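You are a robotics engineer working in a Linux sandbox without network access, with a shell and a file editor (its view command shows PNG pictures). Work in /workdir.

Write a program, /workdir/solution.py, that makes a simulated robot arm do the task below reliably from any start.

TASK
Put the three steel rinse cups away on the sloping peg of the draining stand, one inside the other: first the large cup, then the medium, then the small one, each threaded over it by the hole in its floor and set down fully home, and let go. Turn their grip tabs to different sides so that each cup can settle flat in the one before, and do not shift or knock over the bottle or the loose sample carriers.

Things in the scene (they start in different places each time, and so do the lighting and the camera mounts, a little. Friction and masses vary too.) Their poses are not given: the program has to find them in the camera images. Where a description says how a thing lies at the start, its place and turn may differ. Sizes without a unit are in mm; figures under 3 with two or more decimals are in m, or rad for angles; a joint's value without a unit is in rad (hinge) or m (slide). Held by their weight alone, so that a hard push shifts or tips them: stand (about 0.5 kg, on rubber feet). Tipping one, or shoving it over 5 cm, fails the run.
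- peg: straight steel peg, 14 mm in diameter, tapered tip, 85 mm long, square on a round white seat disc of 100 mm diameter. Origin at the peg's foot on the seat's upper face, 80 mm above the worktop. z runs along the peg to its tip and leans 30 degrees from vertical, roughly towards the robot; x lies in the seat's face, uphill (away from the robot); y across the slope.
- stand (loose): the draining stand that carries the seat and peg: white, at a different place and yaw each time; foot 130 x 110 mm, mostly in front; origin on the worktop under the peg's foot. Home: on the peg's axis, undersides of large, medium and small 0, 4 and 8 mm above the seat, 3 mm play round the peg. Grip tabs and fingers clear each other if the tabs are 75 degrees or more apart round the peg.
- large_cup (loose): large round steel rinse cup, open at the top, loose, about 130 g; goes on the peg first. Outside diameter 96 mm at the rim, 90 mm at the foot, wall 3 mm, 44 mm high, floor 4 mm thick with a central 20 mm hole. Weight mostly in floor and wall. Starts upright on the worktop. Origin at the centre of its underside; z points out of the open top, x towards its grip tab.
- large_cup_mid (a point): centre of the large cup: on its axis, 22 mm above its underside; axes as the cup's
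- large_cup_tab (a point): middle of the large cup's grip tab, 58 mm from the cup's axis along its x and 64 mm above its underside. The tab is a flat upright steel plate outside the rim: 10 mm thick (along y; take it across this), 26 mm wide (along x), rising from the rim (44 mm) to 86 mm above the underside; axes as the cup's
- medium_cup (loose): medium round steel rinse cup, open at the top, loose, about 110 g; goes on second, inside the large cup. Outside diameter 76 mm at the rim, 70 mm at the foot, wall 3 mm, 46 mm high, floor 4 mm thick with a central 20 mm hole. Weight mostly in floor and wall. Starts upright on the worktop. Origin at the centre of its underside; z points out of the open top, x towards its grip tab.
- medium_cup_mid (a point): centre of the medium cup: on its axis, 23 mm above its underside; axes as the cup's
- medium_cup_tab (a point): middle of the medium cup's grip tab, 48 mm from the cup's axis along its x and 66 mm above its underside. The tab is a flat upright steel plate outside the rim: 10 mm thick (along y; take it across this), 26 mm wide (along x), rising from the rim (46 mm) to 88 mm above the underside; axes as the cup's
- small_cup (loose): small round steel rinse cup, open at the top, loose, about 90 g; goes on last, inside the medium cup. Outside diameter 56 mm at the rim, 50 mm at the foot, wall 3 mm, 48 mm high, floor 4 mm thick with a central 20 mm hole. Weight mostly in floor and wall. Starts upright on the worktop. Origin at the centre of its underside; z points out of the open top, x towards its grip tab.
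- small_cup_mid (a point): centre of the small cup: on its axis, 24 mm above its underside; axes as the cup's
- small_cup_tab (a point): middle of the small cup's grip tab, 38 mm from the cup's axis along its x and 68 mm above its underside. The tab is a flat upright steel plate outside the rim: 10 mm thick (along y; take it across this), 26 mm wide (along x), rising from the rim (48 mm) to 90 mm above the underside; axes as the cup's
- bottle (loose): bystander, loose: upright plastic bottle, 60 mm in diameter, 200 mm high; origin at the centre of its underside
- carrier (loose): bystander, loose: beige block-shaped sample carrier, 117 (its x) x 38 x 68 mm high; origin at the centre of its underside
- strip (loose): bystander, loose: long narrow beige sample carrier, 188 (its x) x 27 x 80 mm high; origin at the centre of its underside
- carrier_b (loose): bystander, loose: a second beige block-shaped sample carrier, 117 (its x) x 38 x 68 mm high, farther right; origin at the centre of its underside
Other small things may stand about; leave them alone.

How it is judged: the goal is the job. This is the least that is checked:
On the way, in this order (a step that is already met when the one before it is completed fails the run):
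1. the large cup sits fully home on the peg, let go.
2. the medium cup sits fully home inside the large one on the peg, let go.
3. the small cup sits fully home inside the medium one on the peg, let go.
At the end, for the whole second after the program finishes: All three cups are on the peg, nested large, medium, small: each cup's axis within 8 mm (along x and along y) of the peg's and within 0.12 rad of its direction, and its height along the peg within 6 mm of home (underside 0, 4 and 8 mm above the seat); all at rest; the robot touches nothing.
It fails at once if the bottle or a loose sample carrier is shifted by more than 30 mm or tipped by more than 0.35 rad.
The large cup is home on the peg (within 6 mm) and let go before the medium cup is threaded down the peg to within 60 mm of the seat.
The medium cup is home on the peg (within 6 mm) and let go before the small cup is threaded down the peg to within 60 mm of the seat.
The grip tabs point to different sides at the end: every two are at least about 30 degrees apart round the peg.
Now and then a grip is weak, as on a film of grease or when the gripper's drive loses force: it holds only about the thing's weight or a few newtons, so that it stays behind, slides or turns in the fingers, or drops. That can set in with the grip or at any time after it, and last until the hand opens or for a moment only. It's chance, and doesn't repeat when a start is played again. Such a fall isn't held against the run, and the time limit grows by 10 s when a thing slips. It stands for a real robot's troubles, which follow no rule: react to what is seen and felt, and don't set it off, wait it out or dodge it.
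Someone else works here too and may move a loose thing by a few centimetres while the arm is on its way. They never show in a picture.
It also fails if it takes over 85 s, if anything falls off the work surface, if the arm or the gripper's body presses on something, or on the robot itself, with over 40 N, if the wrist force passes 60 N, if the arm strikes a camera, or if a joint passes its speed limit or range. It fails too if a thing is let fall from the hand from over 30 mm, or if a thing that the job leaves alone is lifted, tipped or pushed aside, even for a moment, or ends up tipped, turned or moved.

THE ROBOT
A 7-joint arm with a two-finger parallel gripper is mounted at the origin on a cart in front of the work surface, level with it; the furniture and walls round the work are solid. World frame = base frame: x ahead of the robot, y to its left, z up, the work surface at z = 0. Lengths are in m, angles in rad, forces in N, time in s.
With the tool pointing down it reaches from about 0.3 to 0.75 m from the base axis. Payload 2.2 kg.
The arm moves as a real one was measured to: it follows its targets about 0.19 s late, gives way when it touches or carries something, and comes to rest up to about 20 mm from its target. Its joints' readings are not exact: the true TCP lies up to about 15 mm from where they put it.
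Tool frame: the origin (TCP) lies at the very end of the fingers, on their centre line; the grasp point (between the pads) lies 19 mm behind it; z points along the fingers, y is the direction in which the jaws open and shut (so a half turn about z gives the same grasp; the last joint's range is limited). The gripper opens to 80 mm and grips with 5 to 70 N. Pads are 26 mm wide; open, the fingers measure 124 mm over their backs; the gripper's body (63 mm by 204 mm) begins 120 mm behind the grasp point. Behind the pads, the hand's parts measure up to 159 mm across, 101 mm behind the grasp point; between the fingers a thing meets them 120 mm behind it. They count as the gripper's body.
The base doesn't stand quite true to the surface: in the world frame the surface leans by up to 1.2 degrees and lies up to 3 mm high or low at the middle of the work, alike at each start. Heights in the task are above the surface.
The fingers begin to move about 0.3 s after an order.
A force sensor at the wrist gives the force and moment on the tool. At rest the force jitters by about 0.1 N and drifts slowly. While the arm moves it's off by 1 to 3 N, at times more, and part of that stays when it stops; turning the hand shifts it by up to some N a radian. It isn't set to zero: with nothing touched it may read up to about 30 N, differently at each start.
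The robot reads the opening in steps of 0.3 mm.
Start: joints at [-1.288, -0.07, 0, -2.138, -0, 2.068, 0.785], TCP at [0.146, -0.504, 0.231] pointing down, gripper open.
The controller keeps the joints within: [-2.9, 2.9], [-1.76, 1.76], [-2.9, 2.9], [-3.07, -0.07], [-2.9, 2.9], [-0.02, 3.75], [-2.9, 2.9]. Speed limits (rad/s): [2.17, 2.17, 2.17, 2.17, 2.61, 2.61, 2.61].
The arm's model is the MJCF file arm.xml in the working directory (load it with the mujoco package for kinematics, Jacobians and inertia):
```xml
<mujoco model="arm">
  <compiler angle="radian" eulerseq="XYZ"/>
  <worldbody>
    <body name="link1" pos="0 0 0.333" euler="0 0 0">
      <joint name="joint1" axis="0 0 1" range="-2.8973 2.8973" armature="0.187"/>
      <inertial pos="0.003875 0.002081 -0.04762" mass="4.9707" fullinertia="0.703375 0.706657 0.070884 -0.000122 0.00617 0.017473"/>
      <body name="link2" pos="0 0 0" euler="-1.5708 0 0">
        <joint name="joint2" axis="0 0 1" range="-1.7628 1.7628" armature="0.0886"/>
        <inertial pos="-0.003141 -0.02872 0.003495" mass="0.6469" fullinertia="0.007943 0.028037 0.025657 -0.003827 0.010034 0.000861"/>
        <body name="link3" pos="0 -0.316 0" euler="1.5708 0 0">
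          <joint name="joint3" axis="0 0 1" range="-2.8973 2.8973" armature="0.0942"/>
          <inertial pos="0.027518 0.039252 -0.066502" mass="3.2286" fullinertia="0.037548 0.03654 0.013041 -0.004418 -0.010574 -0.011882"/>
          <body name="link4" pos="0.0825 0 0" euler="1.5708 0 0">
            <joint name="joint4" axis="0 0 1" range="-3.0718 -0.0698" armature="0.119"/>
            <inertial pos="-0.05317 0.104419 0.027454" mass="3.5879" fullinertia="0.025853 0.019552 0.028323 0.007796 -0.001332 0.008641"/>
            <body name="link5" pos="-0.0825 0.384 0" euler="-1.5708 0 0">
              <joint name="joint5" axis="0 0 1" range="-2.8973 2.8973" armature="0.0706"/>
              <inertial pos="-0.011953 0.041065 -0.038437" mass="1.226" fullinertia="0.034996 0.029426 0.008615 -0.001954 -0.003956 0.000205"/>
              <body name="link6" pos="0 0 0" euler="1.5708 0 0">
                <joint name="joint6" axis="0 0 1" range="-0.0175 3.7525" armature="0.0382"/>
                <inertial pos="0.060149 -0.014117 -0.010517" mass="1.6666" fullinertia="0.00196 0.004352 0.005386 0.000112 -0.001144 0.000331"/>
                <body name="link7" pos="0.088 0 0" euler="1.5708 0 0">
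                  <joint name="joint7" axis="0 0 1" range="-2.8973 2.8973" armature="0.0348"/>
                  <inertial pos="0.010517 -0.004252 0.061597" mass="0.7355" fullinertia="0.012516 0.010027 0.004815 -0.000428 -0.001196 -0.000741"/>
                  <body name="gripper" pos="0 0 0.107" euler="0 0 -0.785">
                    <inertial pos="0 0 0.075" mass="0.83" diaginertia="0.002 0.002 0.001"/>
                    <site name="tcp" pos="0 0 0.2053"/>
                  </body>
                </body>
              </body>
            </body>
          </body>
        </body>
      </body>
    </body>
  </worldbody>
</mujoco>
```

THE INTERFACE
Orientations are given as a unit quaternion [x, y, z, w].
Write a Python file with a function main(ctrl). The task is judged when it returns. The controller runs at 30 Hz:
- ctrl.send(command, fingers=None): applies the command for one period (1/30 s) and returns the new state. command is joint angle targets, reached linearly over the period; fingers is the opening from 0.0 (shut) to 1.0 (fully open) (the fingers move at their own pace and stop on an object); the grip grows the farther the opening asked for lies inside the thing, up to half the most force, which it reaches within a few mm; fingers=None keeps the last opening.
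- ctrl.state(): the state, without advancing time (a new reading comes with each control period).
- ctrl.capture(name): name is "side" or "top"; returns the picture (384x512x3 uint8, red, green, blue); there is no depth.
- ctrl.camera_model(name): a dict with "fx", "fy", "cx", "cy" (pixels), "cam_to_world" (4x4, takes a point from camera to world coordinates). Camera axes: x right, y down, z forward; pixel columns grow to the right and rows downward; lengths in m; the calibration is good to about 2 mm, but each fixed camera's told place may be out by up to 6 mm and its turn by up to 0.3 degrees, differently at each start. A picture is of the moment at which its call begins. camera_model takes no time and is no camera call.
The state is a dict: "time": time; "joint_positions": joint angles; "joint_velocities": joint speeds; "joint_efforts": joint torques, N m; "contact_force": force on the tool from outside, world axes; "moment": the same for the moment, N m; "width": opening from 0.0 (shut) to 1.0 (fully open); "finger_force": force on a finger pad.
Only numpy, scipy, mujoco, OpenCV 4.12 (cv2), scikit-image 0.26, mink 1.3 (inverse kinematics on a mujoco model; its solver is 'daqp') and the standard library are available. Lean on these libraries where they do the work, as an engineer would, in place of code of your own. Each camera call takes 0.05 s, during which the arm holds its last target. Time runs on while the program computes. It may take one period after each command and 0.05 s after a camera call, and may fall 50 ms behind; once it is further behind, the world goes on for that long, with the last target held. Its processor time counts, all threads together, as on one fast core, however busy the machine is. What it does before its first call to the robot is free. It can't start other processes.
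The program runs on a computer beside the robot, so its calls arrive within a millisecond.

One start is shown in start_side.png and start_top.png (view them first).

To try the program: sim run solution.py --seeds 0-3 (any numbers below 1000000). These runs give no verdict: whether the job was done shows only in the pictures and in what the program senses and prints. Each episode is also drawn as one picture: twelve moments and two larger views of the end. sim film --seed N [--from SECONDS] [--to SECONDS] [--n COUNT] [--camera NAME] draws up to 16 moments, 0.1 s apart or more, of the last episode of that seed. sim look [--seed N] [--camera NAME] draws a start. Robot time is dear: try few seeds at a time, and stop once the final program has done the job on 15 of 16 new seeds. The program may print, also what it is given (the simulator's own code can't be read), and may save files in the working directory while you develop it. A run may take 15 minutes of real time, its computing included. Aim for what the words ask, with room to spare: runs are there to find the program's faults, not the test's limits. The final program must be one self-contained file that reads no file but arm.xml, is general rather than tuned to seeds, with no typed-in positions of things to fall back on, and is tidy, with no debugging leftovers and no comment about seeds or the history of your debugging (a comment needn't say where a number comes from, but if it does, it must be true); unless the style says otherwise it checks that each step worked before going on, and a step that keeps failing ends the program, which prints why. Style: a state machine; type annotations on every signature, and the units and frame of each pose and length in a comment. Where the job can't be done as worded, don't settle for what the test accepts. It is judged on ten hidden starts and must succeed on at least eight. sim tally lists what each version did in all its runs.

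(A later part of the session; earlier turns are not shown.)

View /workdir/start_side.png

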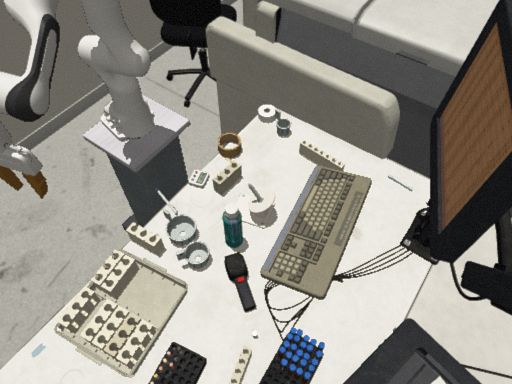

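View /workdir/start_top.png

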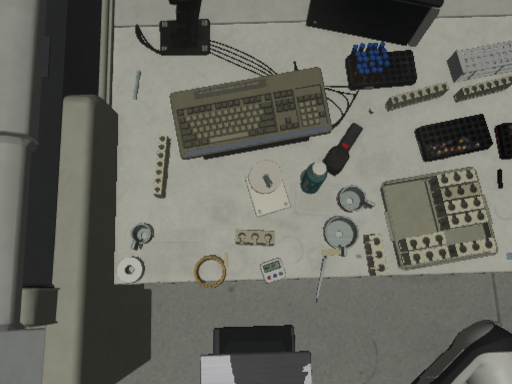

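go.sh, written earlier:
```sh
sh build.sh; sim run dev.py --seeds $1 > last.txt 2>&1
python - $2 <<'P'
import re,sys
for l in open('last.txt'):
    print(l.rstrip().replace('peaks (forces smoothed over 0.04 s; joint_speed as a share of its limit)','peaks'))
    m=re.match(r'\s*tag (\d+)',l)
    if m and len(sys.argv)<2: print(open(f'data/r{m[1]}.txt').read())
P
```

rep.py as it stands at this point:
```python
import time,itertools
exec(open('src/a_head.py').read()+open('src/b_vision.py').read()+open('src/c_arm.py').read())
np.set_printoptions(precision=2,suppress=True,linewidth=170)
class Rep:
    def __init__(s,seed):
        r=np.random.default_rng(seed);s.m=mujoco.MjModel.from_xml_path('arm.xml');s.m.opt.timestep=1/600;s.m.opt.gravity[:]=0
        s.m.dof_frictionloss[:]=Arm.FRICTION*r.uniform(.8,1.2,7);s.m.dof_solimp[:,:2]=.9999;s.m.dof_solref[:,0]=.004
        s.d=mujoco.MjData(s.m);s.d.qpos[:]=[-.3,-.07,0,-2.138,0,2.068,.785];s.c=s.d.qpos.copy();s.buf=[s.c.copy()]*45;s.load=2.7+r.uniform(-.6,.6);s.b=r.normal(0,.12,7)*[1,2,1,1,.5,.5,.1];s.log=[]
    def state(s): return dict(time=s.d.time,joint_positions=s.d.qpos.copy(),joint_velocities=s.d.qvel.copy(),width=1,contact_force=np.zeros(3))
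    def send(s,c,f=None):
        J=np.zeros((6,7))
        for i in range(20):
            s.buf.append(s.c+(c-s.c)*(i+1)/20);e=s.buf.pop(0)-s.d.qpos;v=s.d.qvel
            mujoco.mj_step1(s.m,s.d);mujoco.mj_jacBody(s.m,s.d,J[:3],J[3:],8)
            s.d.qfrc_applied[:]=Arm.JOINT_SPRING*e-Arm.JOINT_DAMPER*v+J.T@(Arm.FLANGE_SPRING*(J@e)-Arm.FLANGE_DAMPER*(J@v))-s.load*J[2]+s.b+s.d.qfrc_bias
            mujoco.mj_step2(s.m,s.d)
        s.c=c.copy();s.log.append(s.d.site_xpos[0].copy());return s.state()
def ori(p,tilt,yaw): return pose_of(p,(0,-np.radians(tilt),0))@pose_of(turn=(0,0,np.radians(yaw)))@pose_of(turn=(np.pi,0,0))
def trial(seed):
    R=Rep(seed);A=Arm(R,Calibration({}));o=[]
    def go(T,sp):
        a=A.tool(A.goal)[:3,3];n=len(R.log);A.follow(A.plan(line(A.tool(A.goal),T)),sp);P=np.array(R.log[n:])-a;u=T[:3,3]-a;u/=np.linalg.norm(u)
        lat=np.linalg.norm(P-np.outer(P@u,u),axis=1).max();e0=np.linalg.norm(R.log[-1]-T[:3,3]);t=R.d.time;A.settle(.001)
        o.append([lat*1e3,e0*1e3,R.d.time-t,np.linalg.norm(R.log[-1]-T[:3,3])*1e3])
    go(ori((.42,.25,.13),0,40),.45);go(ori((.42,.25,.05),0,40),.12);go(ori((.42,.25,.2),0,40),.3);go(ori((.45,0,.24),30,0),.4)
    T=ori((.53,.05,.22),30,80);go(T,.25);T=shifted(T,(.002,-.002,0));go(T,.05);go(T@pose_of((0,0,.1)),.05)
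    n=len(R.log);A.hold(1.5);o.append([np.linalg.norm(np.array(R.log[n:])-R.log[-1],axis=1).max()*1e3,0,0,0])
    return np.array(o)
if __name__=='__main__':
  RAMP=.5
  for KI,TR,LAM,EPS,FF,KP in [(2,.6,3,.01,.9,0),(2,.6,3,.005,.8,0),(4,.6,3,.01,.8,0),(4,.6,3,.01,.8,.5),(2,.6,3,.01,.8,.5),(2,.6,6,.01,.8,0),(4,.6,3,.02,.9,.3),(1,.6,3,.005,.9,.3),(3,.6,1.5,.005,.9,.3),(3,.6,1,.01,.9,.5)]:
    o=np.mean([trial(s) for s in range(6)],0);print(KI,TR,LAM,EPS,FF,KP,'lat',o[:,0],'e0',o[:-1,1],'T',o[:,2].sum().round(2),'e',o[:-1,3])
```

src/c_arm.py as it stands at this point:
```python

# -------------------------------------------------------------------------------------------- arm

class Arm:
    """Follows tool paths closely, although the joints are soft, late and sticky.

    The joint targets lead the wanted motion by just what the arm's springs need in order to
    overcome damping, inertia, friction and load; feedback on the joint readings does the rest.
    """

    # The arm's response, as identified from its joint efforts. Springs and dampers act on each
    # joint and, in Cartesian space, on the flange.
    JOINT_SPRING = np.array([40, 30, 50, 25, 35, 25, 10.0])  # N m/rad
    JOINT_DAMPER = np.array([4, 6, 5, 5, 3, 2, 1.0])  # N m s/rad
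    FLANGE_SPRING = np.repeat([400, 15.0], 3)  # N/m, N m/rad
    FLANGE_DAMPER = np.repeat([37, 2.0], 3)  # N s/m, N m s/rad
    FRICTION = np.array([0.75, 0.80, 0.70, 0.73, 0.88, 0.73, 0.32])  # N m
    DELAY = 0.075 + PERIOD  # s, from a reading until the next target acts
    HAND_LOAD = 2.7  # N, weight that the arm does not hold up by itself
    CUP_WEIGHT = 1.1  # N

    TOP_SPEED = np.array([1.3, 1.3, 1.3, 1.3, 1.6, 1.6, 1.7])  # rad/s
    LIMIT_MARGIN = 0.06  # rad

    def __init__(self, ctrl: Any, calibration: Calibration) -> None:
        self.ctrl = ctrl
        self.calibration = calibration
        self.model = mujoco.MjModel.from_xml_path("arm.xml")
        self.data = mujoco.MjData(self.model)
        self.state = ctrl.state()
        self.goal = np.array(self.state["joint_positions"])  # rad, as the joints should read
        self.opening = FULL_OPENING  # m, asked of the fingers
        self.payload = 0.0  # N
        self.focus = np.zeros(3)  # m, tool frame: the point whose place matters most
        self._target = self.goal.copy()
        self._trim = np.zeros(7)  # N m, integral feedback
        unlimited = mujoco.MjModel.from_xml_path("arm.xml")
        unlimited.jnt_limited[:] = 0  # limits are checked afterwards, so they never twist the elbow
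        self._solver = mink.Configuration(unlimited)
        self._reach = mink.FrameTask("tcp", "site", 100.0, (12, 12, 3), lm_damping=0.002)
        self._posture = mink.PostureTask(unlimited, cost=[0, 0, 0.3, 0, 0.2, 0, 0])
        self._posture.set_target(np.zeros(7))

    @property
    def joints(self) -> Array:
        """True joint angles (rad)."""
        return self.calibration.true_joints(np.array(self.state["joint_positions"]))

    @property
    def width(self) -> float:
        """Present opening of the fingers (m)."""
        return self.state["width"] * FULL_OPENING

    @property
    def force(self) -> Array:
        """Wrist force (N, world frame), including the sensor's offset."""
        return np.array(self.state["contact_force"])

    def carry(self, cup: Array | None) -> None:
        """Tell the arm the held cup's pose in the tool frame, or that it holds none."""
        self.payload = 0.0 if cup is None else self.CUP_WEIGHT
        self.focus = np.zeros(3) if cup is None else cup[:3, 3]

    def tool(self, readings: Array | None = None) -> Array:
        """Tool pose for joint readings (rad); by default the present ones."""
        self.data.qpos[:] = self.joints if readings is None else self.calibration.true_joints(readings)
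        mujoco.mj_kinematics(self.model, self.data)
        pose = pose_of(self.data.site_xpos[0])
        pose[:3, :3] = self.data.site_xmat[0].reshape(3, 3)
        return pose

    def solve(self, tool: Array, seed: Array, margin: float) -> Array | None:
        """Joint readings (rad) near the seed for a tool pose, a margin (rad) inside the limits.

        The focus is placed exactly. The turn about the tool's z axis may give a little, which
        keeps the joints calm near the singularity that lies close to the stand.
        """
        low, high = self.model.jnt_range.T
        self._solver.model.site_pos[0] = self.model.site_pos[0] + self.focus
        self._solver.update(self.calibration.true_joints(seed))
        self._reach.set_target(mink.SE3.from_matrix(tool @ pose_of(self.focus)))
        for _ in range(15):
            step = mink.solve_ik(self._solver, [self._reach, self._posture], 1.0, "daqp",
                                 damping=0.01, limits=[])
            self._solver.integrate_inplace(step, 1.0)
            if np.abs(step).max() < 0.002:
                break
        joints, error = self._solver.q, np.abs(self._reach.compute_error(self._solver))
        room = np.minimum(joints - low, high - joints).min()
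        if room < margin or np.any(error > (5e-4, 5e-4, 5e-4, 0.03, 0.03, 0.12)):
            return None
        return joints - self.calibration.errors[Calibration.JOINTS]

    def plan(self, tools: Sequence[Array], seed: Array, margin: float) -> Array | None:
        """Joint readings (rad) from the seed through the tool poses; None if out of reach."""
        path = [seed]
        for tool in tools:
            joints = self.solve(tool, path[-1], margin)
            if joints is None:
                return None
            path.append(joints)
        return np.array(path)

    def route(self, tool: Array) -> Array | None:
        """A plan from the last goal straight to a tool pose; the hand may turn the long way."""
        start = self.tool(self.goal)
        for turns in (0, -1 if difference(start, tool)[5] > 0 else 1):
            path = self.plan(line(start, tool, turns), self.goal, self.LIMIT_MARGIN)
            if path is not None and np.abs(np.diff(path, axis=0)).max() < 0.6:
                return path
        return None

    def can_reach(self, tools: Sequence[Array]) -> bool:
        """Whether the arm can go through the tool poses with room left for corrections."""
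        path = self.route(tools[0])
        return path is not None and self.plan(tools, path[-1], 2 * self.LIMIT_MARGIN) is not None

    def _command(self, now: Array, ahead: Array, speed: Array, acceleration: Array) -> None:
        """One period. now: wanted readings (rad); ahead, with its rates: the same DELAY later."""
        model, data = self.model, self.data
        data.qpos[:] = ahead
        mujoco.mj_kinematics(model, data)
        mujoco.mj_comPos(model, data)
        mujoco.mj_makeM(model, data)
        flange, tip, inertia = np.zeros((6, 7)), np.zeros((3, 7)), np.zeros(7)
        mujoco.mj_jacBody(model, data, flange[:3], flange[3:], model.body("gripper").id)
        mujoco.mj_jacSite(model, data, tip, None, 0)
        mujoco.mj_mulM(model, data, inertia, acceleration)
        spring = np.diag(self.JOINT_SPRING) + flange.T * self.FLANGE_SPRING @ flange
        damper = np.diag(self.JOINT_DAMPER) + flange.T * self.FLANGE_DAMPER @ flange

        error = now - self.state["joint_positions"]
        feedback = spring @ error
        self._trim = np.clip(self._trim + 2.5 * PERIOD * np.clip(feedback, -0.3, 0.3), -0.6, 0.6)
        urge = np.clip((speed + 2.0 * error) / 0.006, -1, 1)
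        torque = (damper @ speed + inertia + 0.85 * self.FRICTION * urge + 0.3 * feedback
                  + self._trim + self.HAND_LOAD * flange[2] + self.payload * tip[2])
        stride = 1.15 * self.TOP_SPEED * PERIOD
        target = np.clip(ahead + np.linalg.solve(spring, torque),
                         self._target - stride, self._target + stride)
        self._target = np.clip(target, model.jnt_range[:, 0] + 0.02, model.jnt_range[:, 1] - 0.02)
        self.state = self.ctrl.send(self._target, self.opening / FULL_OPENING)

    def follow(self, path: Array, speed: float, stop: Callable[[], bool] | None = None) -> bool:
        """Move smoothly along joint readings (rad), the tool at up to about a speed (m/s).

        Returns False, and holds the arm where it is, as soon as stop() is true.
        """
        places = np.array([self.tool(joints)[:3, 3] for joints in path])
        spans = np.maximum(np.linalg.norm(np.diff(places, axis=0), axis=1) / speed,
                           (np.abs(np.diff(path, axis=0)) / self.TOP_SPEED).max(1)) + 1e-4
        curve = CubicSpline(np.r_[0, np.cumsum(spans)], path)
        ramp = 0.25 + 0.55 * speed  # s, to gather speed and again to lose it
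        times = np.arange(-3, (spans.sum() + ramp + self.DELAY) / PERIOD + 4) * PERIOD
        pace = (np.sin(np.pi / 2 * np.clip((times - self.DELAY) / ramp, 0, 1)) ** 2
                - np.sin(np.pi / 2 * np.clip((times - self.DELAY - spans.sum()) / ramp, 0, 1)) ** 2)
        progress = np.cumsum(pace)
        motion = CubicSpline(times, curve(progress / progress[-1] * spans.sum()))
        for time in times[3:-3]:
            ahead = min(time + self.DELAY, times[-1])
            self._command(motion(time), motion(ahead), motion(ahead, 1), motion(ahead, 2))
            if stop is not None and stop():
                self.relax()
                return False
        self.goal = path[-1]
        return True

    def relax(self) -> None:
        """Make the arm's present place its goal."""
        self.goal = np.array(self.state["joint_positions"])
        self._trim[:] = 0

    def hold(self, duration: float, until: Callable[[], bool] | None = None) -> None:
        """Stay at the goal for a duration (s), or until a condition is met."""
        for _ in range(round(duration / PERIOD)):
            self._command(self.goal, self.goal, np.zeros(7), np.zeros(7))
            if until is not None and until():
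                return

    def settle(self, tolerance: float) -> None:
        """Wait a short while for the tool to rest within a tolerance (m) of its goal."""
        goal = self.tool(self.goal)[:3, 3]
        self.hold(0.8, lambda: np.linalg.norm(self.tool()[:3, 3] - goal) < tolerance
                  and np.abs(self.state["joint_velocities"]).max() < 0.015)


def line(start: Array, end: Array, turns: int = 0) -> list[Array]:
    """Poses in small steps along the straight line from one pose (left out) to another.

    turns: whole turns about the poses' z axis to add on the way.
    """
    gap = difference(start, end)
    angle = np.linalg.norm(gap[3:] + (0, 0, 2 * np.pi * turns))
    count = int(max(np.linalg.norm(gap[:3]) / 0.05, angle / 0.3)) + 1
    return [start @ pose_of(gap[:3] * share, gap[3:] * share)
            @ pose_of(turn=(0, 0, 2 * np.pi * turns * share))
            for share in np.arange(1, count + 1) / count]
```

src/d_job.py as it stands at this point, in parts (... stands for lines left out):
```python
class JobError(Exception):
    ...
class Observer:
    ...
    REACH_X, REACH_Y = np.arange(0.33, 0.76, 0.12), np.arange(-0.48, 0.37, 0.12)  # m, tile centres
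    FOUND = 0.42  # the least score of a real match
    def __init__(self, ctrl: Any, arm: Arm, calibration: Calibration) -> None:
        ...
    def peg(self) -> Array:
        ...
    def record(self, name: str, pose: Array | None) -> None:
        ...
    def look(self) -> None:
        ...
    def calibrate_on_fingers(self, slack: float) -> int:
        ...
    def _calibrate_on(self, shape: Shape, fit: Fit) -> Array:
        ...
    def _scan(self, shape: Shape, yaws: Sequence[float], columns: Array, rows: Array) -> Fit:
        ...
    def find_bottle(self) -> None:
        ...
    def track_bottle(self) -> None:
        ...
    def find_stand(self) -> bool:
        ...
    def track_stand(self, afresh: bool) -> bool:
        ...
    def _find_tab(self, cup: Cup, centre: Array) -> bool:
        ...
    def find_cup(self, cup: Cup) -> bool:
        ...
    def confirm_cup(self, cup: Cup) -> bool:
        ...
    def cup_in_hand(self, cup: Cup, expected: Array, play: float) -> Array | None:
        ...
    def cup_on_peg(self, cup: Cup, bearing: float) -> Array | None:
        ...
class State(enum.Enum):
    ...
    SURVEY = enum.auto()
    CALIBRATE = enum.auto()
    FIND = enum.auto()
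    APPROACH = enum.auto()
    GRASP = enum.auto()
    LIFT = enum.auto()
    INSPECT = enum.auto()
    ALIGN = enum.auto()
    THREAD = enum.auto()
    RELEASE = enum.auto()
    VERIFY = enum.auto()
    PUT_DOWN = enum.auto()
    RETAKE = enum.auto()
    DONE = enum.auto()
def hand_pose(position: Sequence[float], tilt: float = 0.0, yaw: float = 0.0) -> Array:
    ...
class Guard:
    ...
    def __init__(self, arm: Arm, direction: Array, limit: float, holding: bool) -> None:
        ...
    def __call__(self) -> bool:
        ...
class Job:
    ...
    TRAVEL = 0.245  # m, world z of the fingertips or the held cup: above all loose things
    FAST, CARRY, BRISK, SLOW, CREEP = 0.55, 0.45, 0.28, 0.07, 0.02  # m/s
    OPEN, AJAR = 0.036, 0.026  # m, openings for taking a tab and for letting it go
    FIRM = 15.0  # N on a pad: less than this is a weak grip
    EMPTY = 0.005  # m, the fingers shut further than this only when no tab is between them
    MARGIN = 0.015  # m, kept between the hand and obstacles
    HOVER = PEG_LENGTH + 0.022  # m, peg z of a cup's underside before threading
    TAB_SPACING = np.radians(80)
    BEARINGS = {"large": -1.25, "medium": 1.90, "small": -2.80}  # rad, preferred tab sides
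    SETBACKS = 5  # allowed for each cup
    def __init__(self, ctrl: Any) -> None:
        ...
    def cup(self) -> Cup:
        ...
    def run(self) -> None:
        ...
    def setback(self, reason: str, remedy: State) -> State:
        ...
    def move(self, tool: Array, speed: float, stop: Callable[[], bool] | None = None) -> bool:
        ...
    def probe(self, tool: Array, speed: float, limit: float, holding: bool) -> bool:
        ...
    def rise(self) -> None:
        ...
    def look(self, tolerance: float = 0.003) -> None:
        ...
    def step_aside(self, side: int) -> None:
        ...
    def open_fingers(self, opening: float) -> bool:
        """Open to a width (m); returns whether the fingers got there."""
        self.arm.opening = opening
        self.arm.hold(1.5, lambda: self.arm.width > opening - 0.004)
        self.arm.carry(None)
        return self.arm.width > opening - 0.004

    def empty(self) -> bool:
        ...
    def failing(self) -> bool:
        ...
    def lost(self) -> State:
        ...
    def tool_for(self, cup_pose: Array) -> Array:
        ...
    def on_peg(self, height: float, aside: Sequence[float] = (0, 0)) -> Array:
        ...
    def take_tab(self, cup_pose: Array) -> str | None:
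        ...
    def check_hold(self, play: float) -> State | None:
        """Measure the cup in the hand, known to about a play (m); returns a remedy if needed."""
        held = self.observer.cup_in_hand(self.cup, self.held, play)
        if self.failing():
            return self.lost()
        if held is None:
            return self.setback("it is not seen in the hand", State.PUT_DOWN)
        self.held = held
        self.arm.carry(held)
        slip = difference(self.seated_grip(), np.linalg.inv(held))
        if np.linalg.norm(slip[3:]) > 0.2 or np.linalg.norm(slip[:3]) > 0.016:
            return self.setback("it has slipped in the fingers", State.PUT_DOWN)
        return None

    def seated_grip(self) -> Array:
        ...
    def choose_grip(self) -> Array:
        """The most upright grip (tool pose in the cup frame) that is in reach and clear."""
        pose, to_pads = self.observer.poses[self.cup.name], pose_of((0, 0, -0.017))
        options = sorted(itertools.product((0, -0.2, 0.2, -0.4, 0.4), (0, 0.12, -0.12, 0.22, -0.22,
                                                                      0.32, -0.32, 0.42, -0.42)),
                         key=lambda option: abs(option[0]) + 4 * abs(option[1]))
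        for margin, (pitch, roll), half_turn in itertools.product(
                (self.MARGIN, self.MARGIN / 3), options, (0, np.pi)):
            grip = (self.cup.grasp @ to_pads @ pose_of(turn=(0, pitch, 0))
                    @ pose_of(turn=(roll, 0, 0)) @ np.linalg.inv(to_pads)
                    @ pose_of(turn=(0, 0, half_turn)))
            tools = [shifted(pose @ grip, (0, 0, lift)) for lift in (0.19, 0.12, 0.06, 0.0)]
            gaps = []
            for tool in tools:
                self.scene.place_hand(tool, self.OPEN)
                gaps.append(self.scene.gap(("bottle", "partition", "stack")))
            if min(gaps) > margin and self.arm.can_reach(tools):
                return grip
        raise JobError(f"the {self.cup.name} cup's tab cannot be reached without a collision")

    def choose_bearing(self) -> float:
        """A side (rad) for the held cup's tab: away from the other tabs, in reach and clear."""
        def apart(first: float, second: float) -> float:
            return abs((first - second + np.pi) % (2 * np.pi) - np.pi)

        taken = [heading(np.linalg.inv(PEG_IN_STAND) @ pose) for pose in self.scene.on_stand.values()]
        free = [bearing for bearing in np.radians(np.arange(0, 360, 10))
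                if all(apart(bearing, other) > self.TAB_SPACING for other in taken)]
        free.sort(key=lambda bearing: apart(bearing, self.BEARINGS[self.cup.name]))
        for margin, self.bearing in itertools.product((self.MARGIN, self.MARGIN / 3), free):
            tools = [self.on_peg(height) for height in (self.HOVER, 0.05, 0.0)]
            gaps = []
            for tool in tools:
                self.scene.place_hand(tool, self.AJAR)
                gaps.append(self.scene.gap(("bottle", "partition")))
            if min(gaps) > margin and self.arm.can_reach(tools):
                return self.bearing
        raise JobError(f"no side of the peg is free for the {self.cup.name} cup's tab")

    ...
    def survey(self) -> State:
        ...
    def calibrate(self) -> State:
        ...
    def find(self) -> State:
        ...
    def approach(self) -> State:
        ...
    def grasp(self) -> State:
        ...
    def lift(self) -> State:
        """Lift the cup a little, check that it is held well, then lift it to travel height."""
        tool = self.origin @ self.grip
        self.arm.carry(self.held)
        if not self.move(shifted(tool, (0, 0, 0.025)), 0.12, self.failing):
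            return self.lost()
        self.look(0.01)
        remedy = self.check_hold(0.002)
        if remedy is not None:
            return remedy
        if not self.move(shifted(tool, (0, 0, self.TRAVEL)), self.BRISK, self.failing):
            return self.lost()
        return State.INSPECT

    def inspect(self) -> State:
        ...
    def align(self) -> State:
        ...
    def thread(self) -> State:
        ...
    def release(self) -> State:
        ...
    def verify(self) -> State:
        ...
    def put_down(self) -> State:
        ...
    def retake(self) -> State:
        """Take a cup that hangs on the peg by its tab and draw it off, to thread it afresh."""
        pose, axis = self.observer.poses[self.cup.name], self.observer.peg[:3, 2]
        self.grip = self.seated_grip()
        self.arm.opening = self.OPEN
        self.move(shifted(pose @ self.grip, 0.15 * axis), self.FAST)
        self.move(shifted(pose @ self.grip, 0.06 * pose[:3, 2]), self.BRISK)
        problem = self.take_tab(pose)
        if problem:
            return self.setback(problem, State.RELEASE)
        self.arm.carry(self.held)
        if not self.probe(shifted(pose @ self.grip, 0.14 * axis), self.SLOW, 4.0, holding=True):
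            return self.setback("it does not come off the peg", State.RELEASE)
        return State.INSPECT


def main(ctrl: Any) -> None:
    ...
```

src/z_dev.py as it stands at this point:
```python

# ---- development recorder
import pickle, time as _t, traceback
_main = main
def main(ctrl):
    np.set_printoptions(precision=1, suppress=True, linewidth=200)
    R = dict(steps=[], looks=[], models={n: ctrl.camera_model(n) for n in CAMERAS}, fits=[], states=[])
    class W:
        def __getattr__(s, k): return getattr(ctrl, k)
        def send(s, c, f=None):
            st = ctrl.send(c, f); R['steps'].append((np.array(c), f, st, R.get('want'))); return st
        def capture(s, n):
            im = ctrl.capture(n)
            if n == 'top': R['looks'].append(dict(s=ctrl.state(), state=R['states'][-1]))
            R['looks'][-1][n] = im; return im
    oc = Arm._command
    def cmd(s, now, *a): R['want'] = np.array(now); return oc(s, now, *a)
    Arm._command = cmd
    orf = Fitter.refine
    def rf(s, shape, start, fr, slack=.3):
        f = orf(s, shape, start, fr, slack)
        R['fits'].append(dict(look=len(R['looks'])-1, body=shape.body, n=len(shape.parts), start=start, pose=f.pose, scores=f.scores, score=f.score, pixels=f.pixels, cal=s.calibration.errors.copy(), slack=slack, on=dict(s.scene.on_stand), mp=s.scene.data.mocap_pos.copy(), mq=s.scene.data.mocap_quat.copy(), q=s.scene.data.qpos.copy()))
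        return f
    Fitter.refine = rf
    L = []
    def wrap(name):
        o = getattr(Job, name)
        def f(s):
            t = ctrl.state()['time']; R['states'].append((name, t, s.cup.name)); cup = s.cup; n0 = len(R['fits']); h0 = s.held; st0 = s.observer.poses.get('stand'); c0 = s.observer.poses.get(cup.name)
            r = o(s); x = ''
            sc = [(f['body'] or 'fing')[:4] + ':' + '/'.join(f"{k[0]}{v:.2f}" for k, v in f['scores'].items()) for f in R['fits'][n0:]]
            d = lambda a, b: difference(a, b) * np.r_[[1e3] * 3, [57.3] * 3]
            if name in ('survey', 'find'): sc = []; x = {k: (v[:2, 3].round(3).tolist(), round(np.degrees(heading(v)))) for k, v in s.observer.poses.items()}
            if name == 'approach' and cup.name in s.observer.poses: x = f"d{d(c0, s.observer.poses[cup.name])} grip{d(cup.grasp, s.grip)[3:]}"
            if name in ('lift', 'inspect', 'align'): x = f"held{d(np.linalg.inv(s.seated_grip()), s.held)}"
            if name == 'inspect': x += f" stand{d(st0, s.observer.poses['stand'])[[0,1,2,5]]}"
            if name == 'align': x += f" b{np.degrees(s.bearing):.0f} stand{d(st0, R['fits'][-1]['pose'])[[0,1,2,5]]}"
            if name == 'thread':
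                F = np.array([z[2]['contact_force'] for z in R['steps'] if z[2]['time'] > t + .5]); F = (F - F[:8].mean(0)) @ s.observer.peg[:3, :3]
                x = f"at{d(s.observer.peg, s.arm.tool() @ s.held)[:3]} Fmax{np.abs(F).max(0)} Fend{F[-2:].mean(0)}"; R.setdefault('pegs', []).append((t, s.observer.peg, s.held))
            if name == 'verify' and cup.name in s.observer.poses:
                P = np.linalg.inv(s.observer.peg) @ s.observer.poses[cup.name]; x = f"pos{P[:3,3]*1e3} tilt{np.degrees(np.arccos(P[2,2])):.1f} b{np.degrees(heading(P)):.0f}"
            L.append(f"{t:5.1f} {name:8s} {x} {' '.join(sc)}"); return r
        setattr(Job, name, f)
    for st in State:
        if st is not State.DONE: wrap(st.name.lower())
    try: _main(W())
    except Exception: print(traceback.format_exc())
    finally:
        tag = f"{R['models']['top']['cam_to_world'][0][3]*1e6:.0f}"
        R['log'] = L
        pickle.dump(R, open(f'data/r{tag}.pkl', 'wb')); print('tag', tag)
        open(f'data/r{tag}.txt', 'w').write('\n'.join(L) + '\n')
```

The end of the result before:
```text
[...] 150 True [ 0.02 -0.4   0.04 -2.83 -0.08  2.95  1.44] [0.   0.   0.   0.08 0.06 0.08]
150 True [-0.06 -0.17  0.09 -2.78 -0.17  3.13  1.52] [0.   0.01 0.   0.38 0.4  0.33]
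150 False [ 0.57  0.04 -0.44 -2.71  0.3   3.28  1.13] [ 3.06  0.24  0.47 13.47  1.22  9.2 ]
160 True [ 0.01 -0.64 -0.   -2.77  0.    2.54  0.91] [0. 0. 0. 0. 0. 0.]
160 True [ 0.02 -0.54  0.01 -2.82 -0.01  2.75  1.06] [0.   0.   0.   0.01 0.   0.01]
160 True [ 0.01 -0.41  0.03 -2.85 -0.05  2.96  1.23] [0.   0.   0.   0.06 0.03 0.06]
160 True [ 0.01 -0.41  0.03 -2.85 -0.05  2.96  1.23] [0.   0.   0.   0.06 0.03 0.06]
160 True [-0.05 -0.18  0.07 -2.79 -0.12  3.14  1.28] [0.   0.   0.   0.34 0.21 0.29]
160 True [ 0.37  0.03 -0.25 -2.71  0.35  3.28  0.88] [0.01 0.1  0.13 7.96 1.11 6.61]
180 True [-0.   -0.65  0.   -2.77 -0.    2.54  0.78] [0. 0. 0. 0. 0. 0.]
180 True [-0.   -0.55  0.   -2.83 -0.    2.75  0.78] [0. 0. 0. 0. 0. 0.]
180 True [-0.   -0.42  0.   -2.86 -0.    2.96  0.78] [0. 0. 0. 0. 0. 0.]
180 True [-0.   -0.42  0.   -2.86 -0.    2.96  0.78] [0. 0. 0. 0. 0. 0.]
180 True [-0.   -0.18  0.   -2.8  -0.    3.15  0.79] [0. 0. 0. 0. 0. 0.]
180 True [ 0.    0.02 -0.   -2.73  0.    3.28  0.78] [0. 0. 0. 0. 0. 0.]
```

```bash
cd /workdir; cat > t8.py <<'E'
exec(open('t6.py').read().split('for x in')[0])
import sys
for w,c in[((12,12,3),(.3,.2)),((3,6,1.5),(.3,.3)),((2,6,1),(.3,.3)),((2,6,2),(.3,.3)),((1.5,6,1.5),(.3,.3))]:
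  A._reach.set_orientation_cost(np.array(w,float));A._posture.set_cost(np.array([0,0,c[0],0,c[1],0,0]))
  r=np.random.default_rng(0);out=[]
  for i in range(250):
    x,y,yaw=r.uniform(.57,.7),r.uniform(-.1,.12),r.uniform(-.35,.35);cup=CUPS[i%3];b=Job.BEARINGS[cup.name]+r.uniform(-.3,.3)
    A.carry(np.linalg.inv(cup.grasp));A.goal=q0
    A.goal=A.route(pose_of((max(x-.115,.45),y,.255),(0,-.36,0))@pose_of(turn=(0,0,np.pi))@cup.grasp)[-1];peg=pose_of((x,y,0),(0,0,yaw))@PEG_IN_STAND
    T=[peg@pose_of((0,0,h),(0,0,b))@cup.grasp for h in(.107,.07,.035,0)];q=A.goal;Q=[];E=[]
    for t in line(A.tool(q),T[0])+T[1:]:
        A.solve(t,q,0);q=A._solver.q.copy();Q.append(q);E.append(np.abs(A._reach.compute_error(A._solver)))
    E=np.array(E[-4:]);out.append([np.abs(np.diff(Q[-4:],axis=0)).max(),E[:,:3].max()*1e3,E[:,3:5].max()*1e3,E[:,5].max()*1e3])
  print(w,c,*np.percentile(out,[50,90,98,100],axis=0).T)
E
OMP_NUM_THREADS=1 python t8.py
```

```text
(12, 12, 3) (0.3, 0.2) [0.14 0.33 0.58 0.66] [0.02 0.04 0.07 0.09] [1.09 2.2  3.4  3.87] [0.62 1.33 1.98 2.72]
(3, 6, 1.5) (0.3, 0.3) [0.17 0.31 0.4  0.62] [0.02 0.05 0.08 0.13] [18.68 38.36 57.43 76.67] [ 4.03  7.67  9.23 15.04]
(2, 6, 1) (0.3, 0.3) [0.16 0.27 0.45 0.63] [0.02 0.03 0.06 0.24] [ 33.22  68.88  96.42 122.54] [ 7.62 15.03 23.24 30.99]
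(2, 6, 2) (0.3, 0.3) [0.16 0.27 0.45 0.62] [0.02 0.04 0.07 0.24] [ 33.26  69.09  96.93 123.23] [1.91 3.74 5.71 7.73]
(1.5, 6, 1.5) (0.3, 0.3) [0.14 0.23 0.39 0.6 ] [0.01 0.03 0.05 0.19] [ 49.43  97.93 140.9  170.37] [ 2.55  6.74 11.14 13.18]
```

```bash
cd /workdir; python - <<'E'
s=open('src/c_arm.py').read()
s=s.replace("100.0, (12, 12, 3), lm","100.0, 15.0, lm")
a=s.index('''        """Joint readings (rad) near the seed for''');b=s.index("        low, high = self.model.jnt_range.T")
s=s[:a]+'''        """Joint readings (rad) near the seed for a tool pose, a margin (rad) inside the limits."""
'''+s[b:]
s=s.replace("        self._solver.model.site_pos[0] = self.model.site_pos[0] + self.focus\n","").replace("tool @ pose_of(self.focus)","tool")
s=s.replace("np.any(error > (5e-4, 5e-4, 5e-4, 0.03, 0.03, 0.12))","error[:3].max() > 0.0005 or error[3:].max() > 0.01")
s=s.replace("        self.focus = np.zeros(3)  # m, tool frame: the point whose place matters most\n","")
a=s.index("    def carry(");b=s.index("    def tool(self, r");s=s[:a]+s[b:]
s=s.replace("    CUP_WEIGHT = 1.1  # N\n","")
a=s.index("    def can_reach");b=s.index("    def _command")
s=s[:a]+'''    def can_reach(self, tools: Sequence[Array], stride: float = 0.6) -> bool:
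        """Whether the arm can go through the tool poses with room left for corrections.

        No joint may turn by more than a stride (rad) between two, as it would near a singularity.
        """
        path = self.route(tools[0])
        if path is not None:
            path = self.plan(tools, path[-1], 2 * self.LIMIT_MARGIN)
        return path is not None and np.abs(np.diff(path, axis=0)).max() < stride

'''+s[b:]
s=s.replace("angle / 0.3)) + 1","angle / 0.3, 3)) + 1")
open('src/c_arm.py','w').write(s)
s=open('src/d_job.py').read()
s=s.replace("self.arm.carry(None)","self.arm.payload = 0.0").replace("        self.arm.carry(held)\n","").replace("self.arm.carry(self.held)","self.arm.payload = self.CUP_WEIGHT")
s=s.replace("    FIRM =","    CUP_WEIGHT = 1.1  # N, roughly\n    FIRM =")
s=s.replace('''        for margin, self.bearing in itertools.product((self.MARGIN, self.MARGIN / 3), free):
            tools = [self.on_peg(height) for height in (self.HOVER, 0.05, 0.0)]''','''        for (margin, stride), self.bearing in itertools.product(
                ((self.MARGIN, 0.28), (self.MARGIN / 3, 0.6)), free):
            tools = [self.on_peg(height) for height in np.linspace(self.HOVER, self.cup.home - 0.007, 4)]''')
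s=s.replace('''can_reach(tools):
                return self.bearing''','''can_reach(tools, stride):
                return self.bearing''')
open('src/d_job.py','w').write(s)
s=open('src/z_dev.py').read()
s=s.replace('''x = f"held{''','''x = f"q{s.arm.joints} held{''')
open('src/z_dev.py','w').write(s)
E
sh go.sh 0,3-5
```

```text
seed 0: ran (56.13 s, 2.36 s of it while the program computed)
  peaks: {'wrist_N': 5.83, 'joint_speed': 0.66}
  printed:
    Stopped: the arm cannot reach [0.4 0.  0.2]
    tag 336249
  0.0 survey   {'bottle': ([0.618, -0.176], 0), 'stand': ([0.569, -0.014], -18), 'large': ([0.522, -0.242], -155), 'medium': ([0.412, 0.251], 122), 'small': ([0.592, -0.343], 144)} 
  1.0 calibrate  fing:t0.94/s0.94 fing:t0.93/s0.94
  4.4 approach d[ 2.6  2.  -1.2  0.5  0.3 -0.9] grip[0. 0. 0.] fing:s0.87 larg:t0.73/s0.55 larg:t0.72/s0.55 larg:t0.72/s0.48
  7.3 grasp     
  9.0 lift     q[-0.5 -0.1  0.  -2.   0.   1.9 -0.2] held[ 0.1 -1.3 -0.1  0.1 -0.1  0. ] larg:t0.83/s0.61 larg:t0.84/s0.61
 11.3 inspect  q[-0.  -0.9 -0.  -2.8  0.   2.3  0.7] held[-0.  -0.6 -0.1  0.  -1.3 -0. ] stand[ 0.5 -2.4  0.2  0.4] fing:t0.93/s0.78 larg:t0.67/s0.46 larg:t0.66/s0.45 stan:t0.62/s0.65 stan:t0.63/s0.65
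 13.1 align    q[-0.2 -0.5  0.1 -2.7 -0.2  2.8 -0.9] held[-0.1 -0.7  0.4  0.  -1.3 -0. ] b300 stand[ 0.2  0.6 -0.7 -0. ] larg:s0.61 larg:s0.61 stan:t0.40/s0.63 stan:t0.40/s0.63
 14.8 thread   at[ 0.7  0.2 -1.6] Fmax[0.7 0.8 3.4] Fend[-0.4 -0.2  3.4] 
 18.7 release   
 20.4 verify   pos[-4.2  0.7  0.4] tilt0.5 b-56 larg:t0.51/s0.64
 20.6 approach d[ 1.8  0.6 -4.2  0.  -0.1  1. ] grip[0. 0. 0.] fing:s0.91 medi:t0.52/s0.41 medi:t0.53/s0.41 medi:t0.50/s0.39
 24.5 grasp     
 26.2 lift     q[ 0.7 -0.3  0.  -2.2 -0.   1.9  2.4] held[-0.6  0.5  0.7  0.2  0.3 -0. ] medi:t0.53/s0.40 medi:t0.54/s0.39
 28.5 inspect  q[-0.  -0.9 -0.  -2.8  0.   2.3  0.7] held[-0.  -0.2 -1.2 -0.2 -1.  -0. ] stand[ 0.1  0.9 -1.2  0. ] fing:t0.93/s0.79 medi:t0.65/s0.43 medi:t0.66/s0.41 stan:t0.54/s0.51 stan:t0.54/s0.51
 30.5 align    q[ 0.  -0.4  0.1 -2.6 -0.4  2.7 -2.7] held[-0.8 -0.1 -0.6 -0.1 -1.1 -0. ] b70 stand[-1.  -0.5 -0.3  0.1] medi:t0.47/s0.41 medi:t0.49/s0.40 stan:t0.46/s0.40 stan:t0.45/s0.41
 33.4 thread   at[0.5 1.  3.2] Fmax[0.7 1.  4.3] Fend[-0.6 -0.1  4.3] 
 37.2 release   
 38.8 verify   pos[-3.6  1.5  4. ] tilt1.1 b66 medi:t0.47/s0.45
 39.0 approach d[-0.4  1.  -4.3  0.1  0.1 -0.8] grip[0. 0. 0.] fing:s0.92 smal:s0.54 smal:s0.54 smal:s0.53
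 43.1 grasp     
 44.8 lift     q[-0.5  0.3  0.  -1.5  0.   1.8  0.9] held[-0.3 -0.1  0.5 -0.1 -0.2  0. ] smal:s0.53 smal:s0.53
 47.0 inspect  q[-0.  -0.8 -0.  -2.8  0.   2.3  0.7] held[-1.4 -0.3  1.  -0.3 -0.9  0. ] stand[ 0.   0.3 -0.1  0. ] fing:t0.91/s0.78 smal:t0.65/s0.39 smal:t0.65/s0.39 stan:t0.48/s0.49 stan:t0.48/s0.49
 49.1 align    q[-0.1 -0.6  0.2 -2.9 -0.3  2.8  1.3] held[-1.  -0.3  1.5 -0.3 -1.   0. ] b190 stand[-0.8 -0.2 -0.7 -0.2] smal:t0.63/s0.44 smal:t0.62/s0.45 stan:t0.44/s0.41 stan:t0.44/s0.41
 50.5 thread   at[0.2 0.5 5.6] Fmax[1.3 0.7 8.2] Fend[-1.3 -0.6  7.4] 

seed 3: ran (55.53 s, 2.47 s of it while the program computed)
  peaks: {'wrist_N': 4.34, 'joint_speed': 0.67}; upsets: ['large_cup was moved 25 mm at 2.1 s']
  printed:
    large cup: it has been moved; next: approach
    tag 337186
  0.0 survey   {'bottle': ([0.666, -0.18], 0), 'stand': ([0.65, -0.068], 2), 'large': ([0.533, -0.245], 144), 'medium': ([0.475, -0.131], -176), 'small': ([0.492, 0.216], -131)} 
  1.1 calibrate  fing:t0.94/s0.94 fing:t0.93/s0.94
  4.5 approach d[ 26.  -10.   -1.4  -0.3   0.6  -0. ] grip[0. 0. 0.] fing:s0.92 larg:s0.01 larg:s0.57 larg:s0.56
  7.2 approach d[-0.4  1.1 -0.  -0.  -0.  -1.2] grip[0. 0. 0.] fing:s0.92 larg:s0.48 larg:s0.48 larg:s0.48
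 10.2 grasp     
 11.9 lift     q[-0.4 -0.2 -0.  -2.1  0.   1.9  1. ] held[ 0.3  0.7  1.3 -0.  -0.9 -0. ] larg:s0.45 larg:s0.44
 14.2 inspect  q[-0.1 -0.6 -0.  -2.6  0.1  2.4  0.6] held[ 0.3 -0.9 -0.5  0.3 -1.   0. ] stand[-2.3  2.6  2.5  0.3] fing:t0.92/s0.77 larg:t0.67/s0.59 larg:t0.67/s0.59 stan:t0.53/s0.71 stan:t0.53/s0.71
 15.6 align    q[-0.2 -0.1 -0.1 -2.4  0.4  2.8 -1.7] held[-0.3 -1.3  0.4  0.2 -0.6  0. ] b290 stand[ 0.2 -0.6  0.8  2.3] larg:t0.63/s0.59 larg:t0.65/s0.58 stan:t0.30/s0.65 stan:t0.38/s0.65
 17.8 thread   at[ 1.1 -0.6  0.5] Fmax[0.9 0.7 4.2] Fend[-0.5  0.2  4.2] 
 21.6 release   
 23.2 verify   pos[-3.4  0.1  2.1] tilt0.4 b-66 larg:t0.66/s0.68
 23.4 approach d[ 0.9 -1.3 -2.3 -0.   0.1  0.8] grip[0. 0. 0.] fing:s0.93 medi:t0.73/s0.53 medi:t0.74/s0.54 medi:s0.52
 26.6 grasp     
 28.3 lift     q[-0.3 -0.4 -0.  -2.3  0.   1.9  0.4] held[ 0.4 -0.3 -0.2 -0.2  0.8 -0. ] medi:t0.73/s0.54 medi:t0.73/s0.54
 30.6 inspect  q[-0.1 -0.6 -0.  -2.6  0.1  2.4  0.6] held[-0.  -1.  -1.4  0.5 -0.9 -0. ] stand[ 0.1  0.1 -0.2 -0. ] fing:t0.92/s0.77 medi:t0.69/s0.55 medi:t0.71/s0.53 stan:t0.56/s0.54 stan:t0.56/s0.54
 31.8 align    q[ 0.  -0.3 -0.  -2.7  0.1  2.9  1.8] held[-0.7 -0.5 -0.6  0.6 -0.7 -0. ] b110 stand[-1.   0.5 -1.2 -0.2] medi:t0.75/s0.55 medi:t0.75/s0.56 stan:t0.54/s0.50 stan:t0.54/s0.50
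 33.3 thread   at[1.  0.1 3.3] Fmax[0.9 1.1 5.9] Fend[-0.4  0.5  5.1] 
 37.1 release   
 38.7 verify   pos[-2.8 -2.1  3.4] tilt0.4 b110 medi:t0.49/s0.49
 38.9 approach d[-3.2 -3.7 -1.6 -0.2  0.2  0.2] grip[0. 0. 0.] fing:s0.83 smal:s0.63 smal:s0.64 smal:s0.55
 41.7 grasp     
 43.4 lift     q[ 0.4 -0.2 -0.  -2.1 -0.   1.9  0.3] held[-0.8  0.  -0.3  0.   0.4  0. ] smal:s0.60 smal:s0.60
 45.7 inspect  q[-0.1 -0.5 -0.  -2.6  0.1  2.4  0.6] held[-1.2 -0.5 -1.6  0.6 -0.9 -0. ] stand[ 0.4  0.8 -0.9 -0. ] fing:t0.91/s0.76 smal:t0.60/s0.49 smal:t0.63/s0.48 stan:t0.52/s0.48 stan:t0.52/s0.48
 47.2 align    q[-0.  -0.3 -0.1 -2.7  0.4  2.9 -0.1] held[-0.5 -0.5 -1.3  0.5 -1.  -0. ] b200 stand[-1.1  0.3 -0.5 -0.4] smal:t0.59/s0.45 smal:t0.58/s0.45 stan:t0.51/s0.38 stan:t0.51/s0.38
 48.5 thread   at[ 0.6 -0.7  6.3] Fmax[1.2 0.9 5.7] Fend[-1.2  0.6  5.3] 
 52.4 release   
 54.0 verify   pos[-3.1 -0.6  8.4] tilt1.0 b-157 smal:t0.48/s0.48

seed 4: ran (53.67 s, 2.3 s of it while the program computed)
  peaks: {'wrist_N': 3.35, 'joint_speed': 0.66}
  printed:
    tag 338363
  0.0 survey   {'bottle': ([0.638, -0.188], 0), 'stand': ([0.681, 0.016], -16), 'large': ([0.566, 0.166], 135), 'medium': ([0.619, -0.315], -180), 'small': ([0.474, -0.25], 146)} 
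  1.0 calibrate  fing:t0.92/s0.93 fing:t0.93/s0.90
  4.4 approach d[-3.2 -4.   1.  -1.  -0.  -0.1] grip[0. 0. 0.] fing:s0.86 larg:t0.69/s0.64 larg:t0.68/s0.64 larg:t0.69/s0.63
  7.0 grasp     
  8.7 lift     q[ 0.4  0.  -0.  -1.9  0.   1.9  1.9] held[ 1.1  1.2 -1.  -0.2 -0.   0. ] larg:t0.66/s0.67 larg:t0.66/s0.67
 11.0 inspect  q[ 0.  -0.5  0.  -2.5 -0.   2.4  0.8] held[ 1.9  0.1 -0.1 -0.9 -0.9  0. ] stand[4.4 1.8 1.9 0.5] fing:t0.91/s0.80 larg:t0.64/s0.58 larg:t0.64/s0.58 stan:t0.59/s0.69 stan:t0.60/s0.69
 12.6 align    q[-0.1 -0.1  0.  -2.4 -0.3  2.8 -0.6] held[ 2.8 -0.2  0.1 -0.9 -0.5 -0. ] b290 stand[ 0.5 -0.6  0.1 -0.1] larg:t0.74/s0.70 larg:t0.77/s0.68 stan:t0.43/s0.69 stan:t0.43/s0.69
 14.2 thread   at[1.3 0.3 1. ] Fmax[1.6 0.9 5.1] Fend[-0.1 -0.2  4.8] 
 18.0 release   
 19.6 verify   pos[-3.  -0.7  0.5] tilt0.6 b-68 larg:t0.54/s0.64
 19.8 approach d[-4.  -0.1 -1.3  0.2  0.4 -0.3] grip[0. 0. 0.] fing:s0.86 medi:s0.66 medi:s0.66 medi:s0.62
 22.4 grasp     
 24.1 lift     q[-0.5  0.3  0.  -1.5  0.   1.8  0.3] held[ 0.2 -0.5  0.1 -0.4 -1.3  0. ] medi:s0.61 medi:s0.60
 26.4 inspect  q[ 0.  -0.5  0.  -2.5 -0.   2.4  0.8] held[-0.3 -0.4  2.5 -0.4 -1.7  0. ] stand[ 0.2 -0.9 -0.7  0. ] fing:t0.92/s0.81 medi:t0.69/s0.60 medi:t0.68/s0.59 stan:t0.61/s0.55 stan:t0.61/s0.54
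 28.2 align    q[ 0.1 -0.1  0.1 -2.5 -0.7  2.8  2.5] held[-0.8  0.   2.6 -0.3 -1.6  0. ] b140 stand[-0.5 -0.3 -0.3 -0.4] medi:t0.71/s0.62 medi:t0.71/s0.63 stan:t0.58/s0.48 stan:t0.58/s0.48
 30.1 thread   at[0.3 0.7 3.2] Fmax[0.8 1.1 4.1] Fend[-0.6 -0.3  4. ] 
 33.9 release   
 35.5 verify   pos[-2.6 -0.1  4.1] tilt0.8 b139 medi:t0.59/s0.53
 35.6 approach d[-2.7 -1.4 -1.6  0.2  0.  -0.4] grip[0. 0. 0.] fing:s0.88 smal:s0.63 smal:s0.63 smal:s0.58
 38.5 grasp     
 40.2 lift     q[-0.5 -0.2 -0.  -2.1  0.   1.9  0.9] held[ 0.1  0.1  0.3 -0.1  0.  -0. ] smal:s0.62 smal:s0.63
 42.5 inspect  q[ 0.  -0.4  0.  -2.5 -0.   2.4  0.8] held[-0.5 -0.2  0.9 -0.4 -1.2  0. ] stand[0.1 0.1 0.2 0. ] fing:t0.89/s0.81 smal:t0.62/s0.64 smal:t0.61/s0.64 stan:t0.56/s0.49 stan:t0.56/s0.49
 44.1 align    q[ 0.1 -0.   0.  -2.3 -0.5  2.7 -2.5] held[-5.  -0.6  2.4  0.3  1.9  0. ] b50 stand[-0.2  0.3  0.4 -0. ] smal:s0.61 smal:t0.81/s0.63 stan:t0.53/s0.43 stan:t0.53/s0.43
 46.8 thread   at[1.  0.5 8.7] Fmax[0.8 0.8 4.1] Fend[-0.3  0.1  4. ] 
 50.5 release   
 52.1 verify   pos[-2.  -1.8  9.3] tilt0.4 b43 smal:s0.50

seed 5: ran (93.77 s, 3.7 s of it while the program computed)
  peaks: {'wrist_N': 7.73, 'joint_speed': 0.66}
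  printed:
    small cup: it is not seen in the hand; next: put_down
    small cup: it is not seen in the hand; next: put_down
    small cup: the grip has gone weak; next: put_down
    small cup: it is not seen in the hand; next: put_down
    small cup: it is not seen in the hand; next: put_down
    Stopped: small cup: too many failed tries, the last because it is not seen in the hand
    tag 312225
  0.0 survey   {'bottle': ([0.61, -0.092], 0), 'stand': ([0.633, 0.071], -11), 'large': ([0.532, -0.204], 124), 'medium': ([0.573, 0.2], 160), 'small': ([0.649, -0.197], -119)} 
  1.3 calibrate  fing:t0.92/s0.91 fing:t0.92/s0.91
  4.7 approach d[-1.3 -0.8 -2.1  0.2  0.1 -0.6] grip[12.6 -0.   0. ] fing:s0.88 larg:s0.64 larg:s0.64 larg:s0.62
  7.2 grasp     
  8.9 lift     q[-0.4 -0.2 -0.  -2.2  0.2  2.1  1.3] held[-0.5  1.   0.8  0.3  1.1 -0. ] larg:s0.66 larg:s0.66
 11.2 inspect  q[ 0.2 -0.6  0.  -2.7 -0.1  2.4  1. ] held[-1.9  0.4  2.7  0.4  1.8  0. ] stand[ 3.2 -0.1 -1.7  1.2] fing:t0.88/s0.75 larg:t0.67/s0.50 larg:t0.67/s0.49 stan:t0.45/s0.60 stan:t0.46/s0.60
 12.7 align    q[-0.  -0.2  0.1 -2.6 -0.4  2.8 -0.6] held[-2.2  0.4  3.6  0.4  2.2  0. ] b290 stand[-0.3 -0.  -0.1  2.2] larg:s0.65 larg:s0.66 stan:t0.20/s0.58 stan:t0.16/s0.59
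 14.4 thread   at[1.4 0.3 0.1] Fmax[1.3 1.2 5. ] Fend[ 0.  -0.7  4.6] 
 18.2 release   
 19.8 verify   pos[-0.9 -0.1  1.9] tilt0.4 b-67 larg:t0.55/s0.50
 19.9 approach d[-0.1 -2.4 -5.2  0.4 -0.   0.8] grip[0. 0. 0.] fing:s0.88 medi:s0.55 medi:s0.55 medi:s0.55
 23.2 grasp     
 24.9 lift     q[ 0.4  0.   0.  -1.9  0.   1.9  1.5] held[-0.3  0.3 -0.3 -0.1  0.8  0. ] medi:s0.63 medi:s0.64
 27.1 inspect  q[ 0.2 -0.6  0.  -2.6 -0.1  2.4  1. ] held[-0.8 -0.3  0.6 -0.1  0.3  0. ] stand[ 0.2  0.9 -1.   0. ] fing:t0.90/s0.77 medi:t0.63/s0.46 medi:t0.64/s0.42 stan:t0.60/s0.55 stan:t0.59/s0.56
 28.8 align    q[ 0.1 -0.2  0.1 -2.6 -0.5  2.8  2.4] held[-1.2 -0.1  0.5 -0.1  0.2  0. ] b140 stand[-1.1 -0.8  0.2  0.1] medi:t0.72/s0.60 medi:t0.72/s0.59 stan:t0.57/s0.54 stan:t0.56/s0.54
 30.4 thread   at[0.3 0.9 4.6] Fmax[1.  0.7 5.3] Fend[-1.  -0.3  5.3] 
 34.1 release   
 35.7 verify   pos[-0.6 -1.4  5.7] tilt1.1 b138 medi:t0.58/s0.43
 36.0 approach d[-1.6  0.9 -3.5 -0.1 -0.3 -1. ] grip[0. 0. 0.] fing: smal:s0.59 smal:s0.60 smal:s0.57
 39.6 grasp     
 41.3 lift     q[-0.4  0.5  0.  -1.7  0.   2.2 -0.6] held[0. 0. 0. 0. 0. 0.] smal: smal:
 42.1 put_down  smal: smal:
 43.2 find     {'large': ([0.634, 0.071], -79), 'medium': ([0.632, 0.07], 125), 'bottle': ([0.606, -0.088], 0), 'stand': ([0.636, 0.071], -9), 'small': ([0.649, -0.196], -118)} 
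 47.1 approach d[-0.3 -0.4 -0.  -0.   0.  -1.4] grip[0. 0. 0.] fing: smal:s0.57 smal:s0.57 smal:s0.56
 49.9 grasp     
 51.6 lift     q[-0.4  0.5  0.  -1.7  0.   2.2 -0.6] held[0. 0. 0. 0. 0. 0.] smal: smal:
 52.4 put_down  smal: smal:
 53.4 find     {'large': ([0.634, 0.071], -79), 'medium': ([0.632, 0.07], 125), 'bottle': ([0.606, -0.088], 0), 'stand': ([0.636, 0.071], -9), 'small': ([0.647, -0.195], -118)} 
 57.2 approach d[-0.2 -0.6 -0.  -0.   0.  -1.1] grip[0. 0. 0.] fing: smal:s0.57 smal:s0.57 smal:s0.56
 60.0 grasp     
 61.7 lift     q[-0.4  0.5  0.  -1.7  0.   2.3 -0.6] held[0. 0. 0. 0. 0. 0.] 
 62.2 put_down  smal: smal:
 63.0 find     {'large': ([0.634, 0.071], -79), 'medium': ([0.632, 0.07], 125), 'bottle': ([0.606, -0.088], 0), 'stand': ([0.636, 0.071], -9), 'small': ([0.642, -0.2], -117)} 
 66.9 approach d[-0.1 -0.5 -0.  -0.   0.  -1.3] grip[0. 0. 0.] fing: smal:s0.58 smal:s0.58 smal:s0.56
 69.6 grasp     
 71.3 lift     q[-0.4  0.5  0.  -1.7  0.   2.3 -0.7] held[0. 0. 0. 0. 0. 0.] smal: smal:
 72.1 put_down  smal: smal:
 73.1 find     {'large': ([0.634, 0.071], -79), 'medium': ([0.632, 0.07], 125), 'bottle': ([0.606, -0.088], 0), 'stand': ([0.636, 0.071], -9), 'small': ([0.64, -0.199], -117)} 
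 77.0 approach d[-0.2 -0.4 -0.  -0.   0.  -1.4] grip[0. 0. 0.] fing: smal:s0.55 smal:s0.55 smal:s0.52
 79.7 grasp     
 81.3 lift     q[-0.4  0.5  0.  -1.7  0.   2.3 -0.7] held[0. 0. 0. 0. 0. 0.] smal: smal:
 82.2 put_down  smal: smal:
 83.2 find     {'large': ([0.634, 0.071], -79), 'medium': ([0.632, 0.07], 125), 'bottle': ([0.606, -0.088], 0), 'stand': ([0.636, 0.071], -9), 'small': ([0.638, -0.198], -116)} 
 87.1 approach d[-0.1 -0.3 -0.  -0.  -0.  -0.8] grip[0. 0. 0.] fing: smal:s0.55 smal:s0.55 smal:s0.53
 89.8 grasp     

seed 0 drawn, picture: /workdir/pics/film_13_0.png
seed 3 drawn, picture: /workdir/pics/film_13_3.png
seed 4 drawn, picture: /workdir/pics/film_13_4.png
seed 5 drawn, picture: /workdir/pics/film_13_5.png
4 run
```

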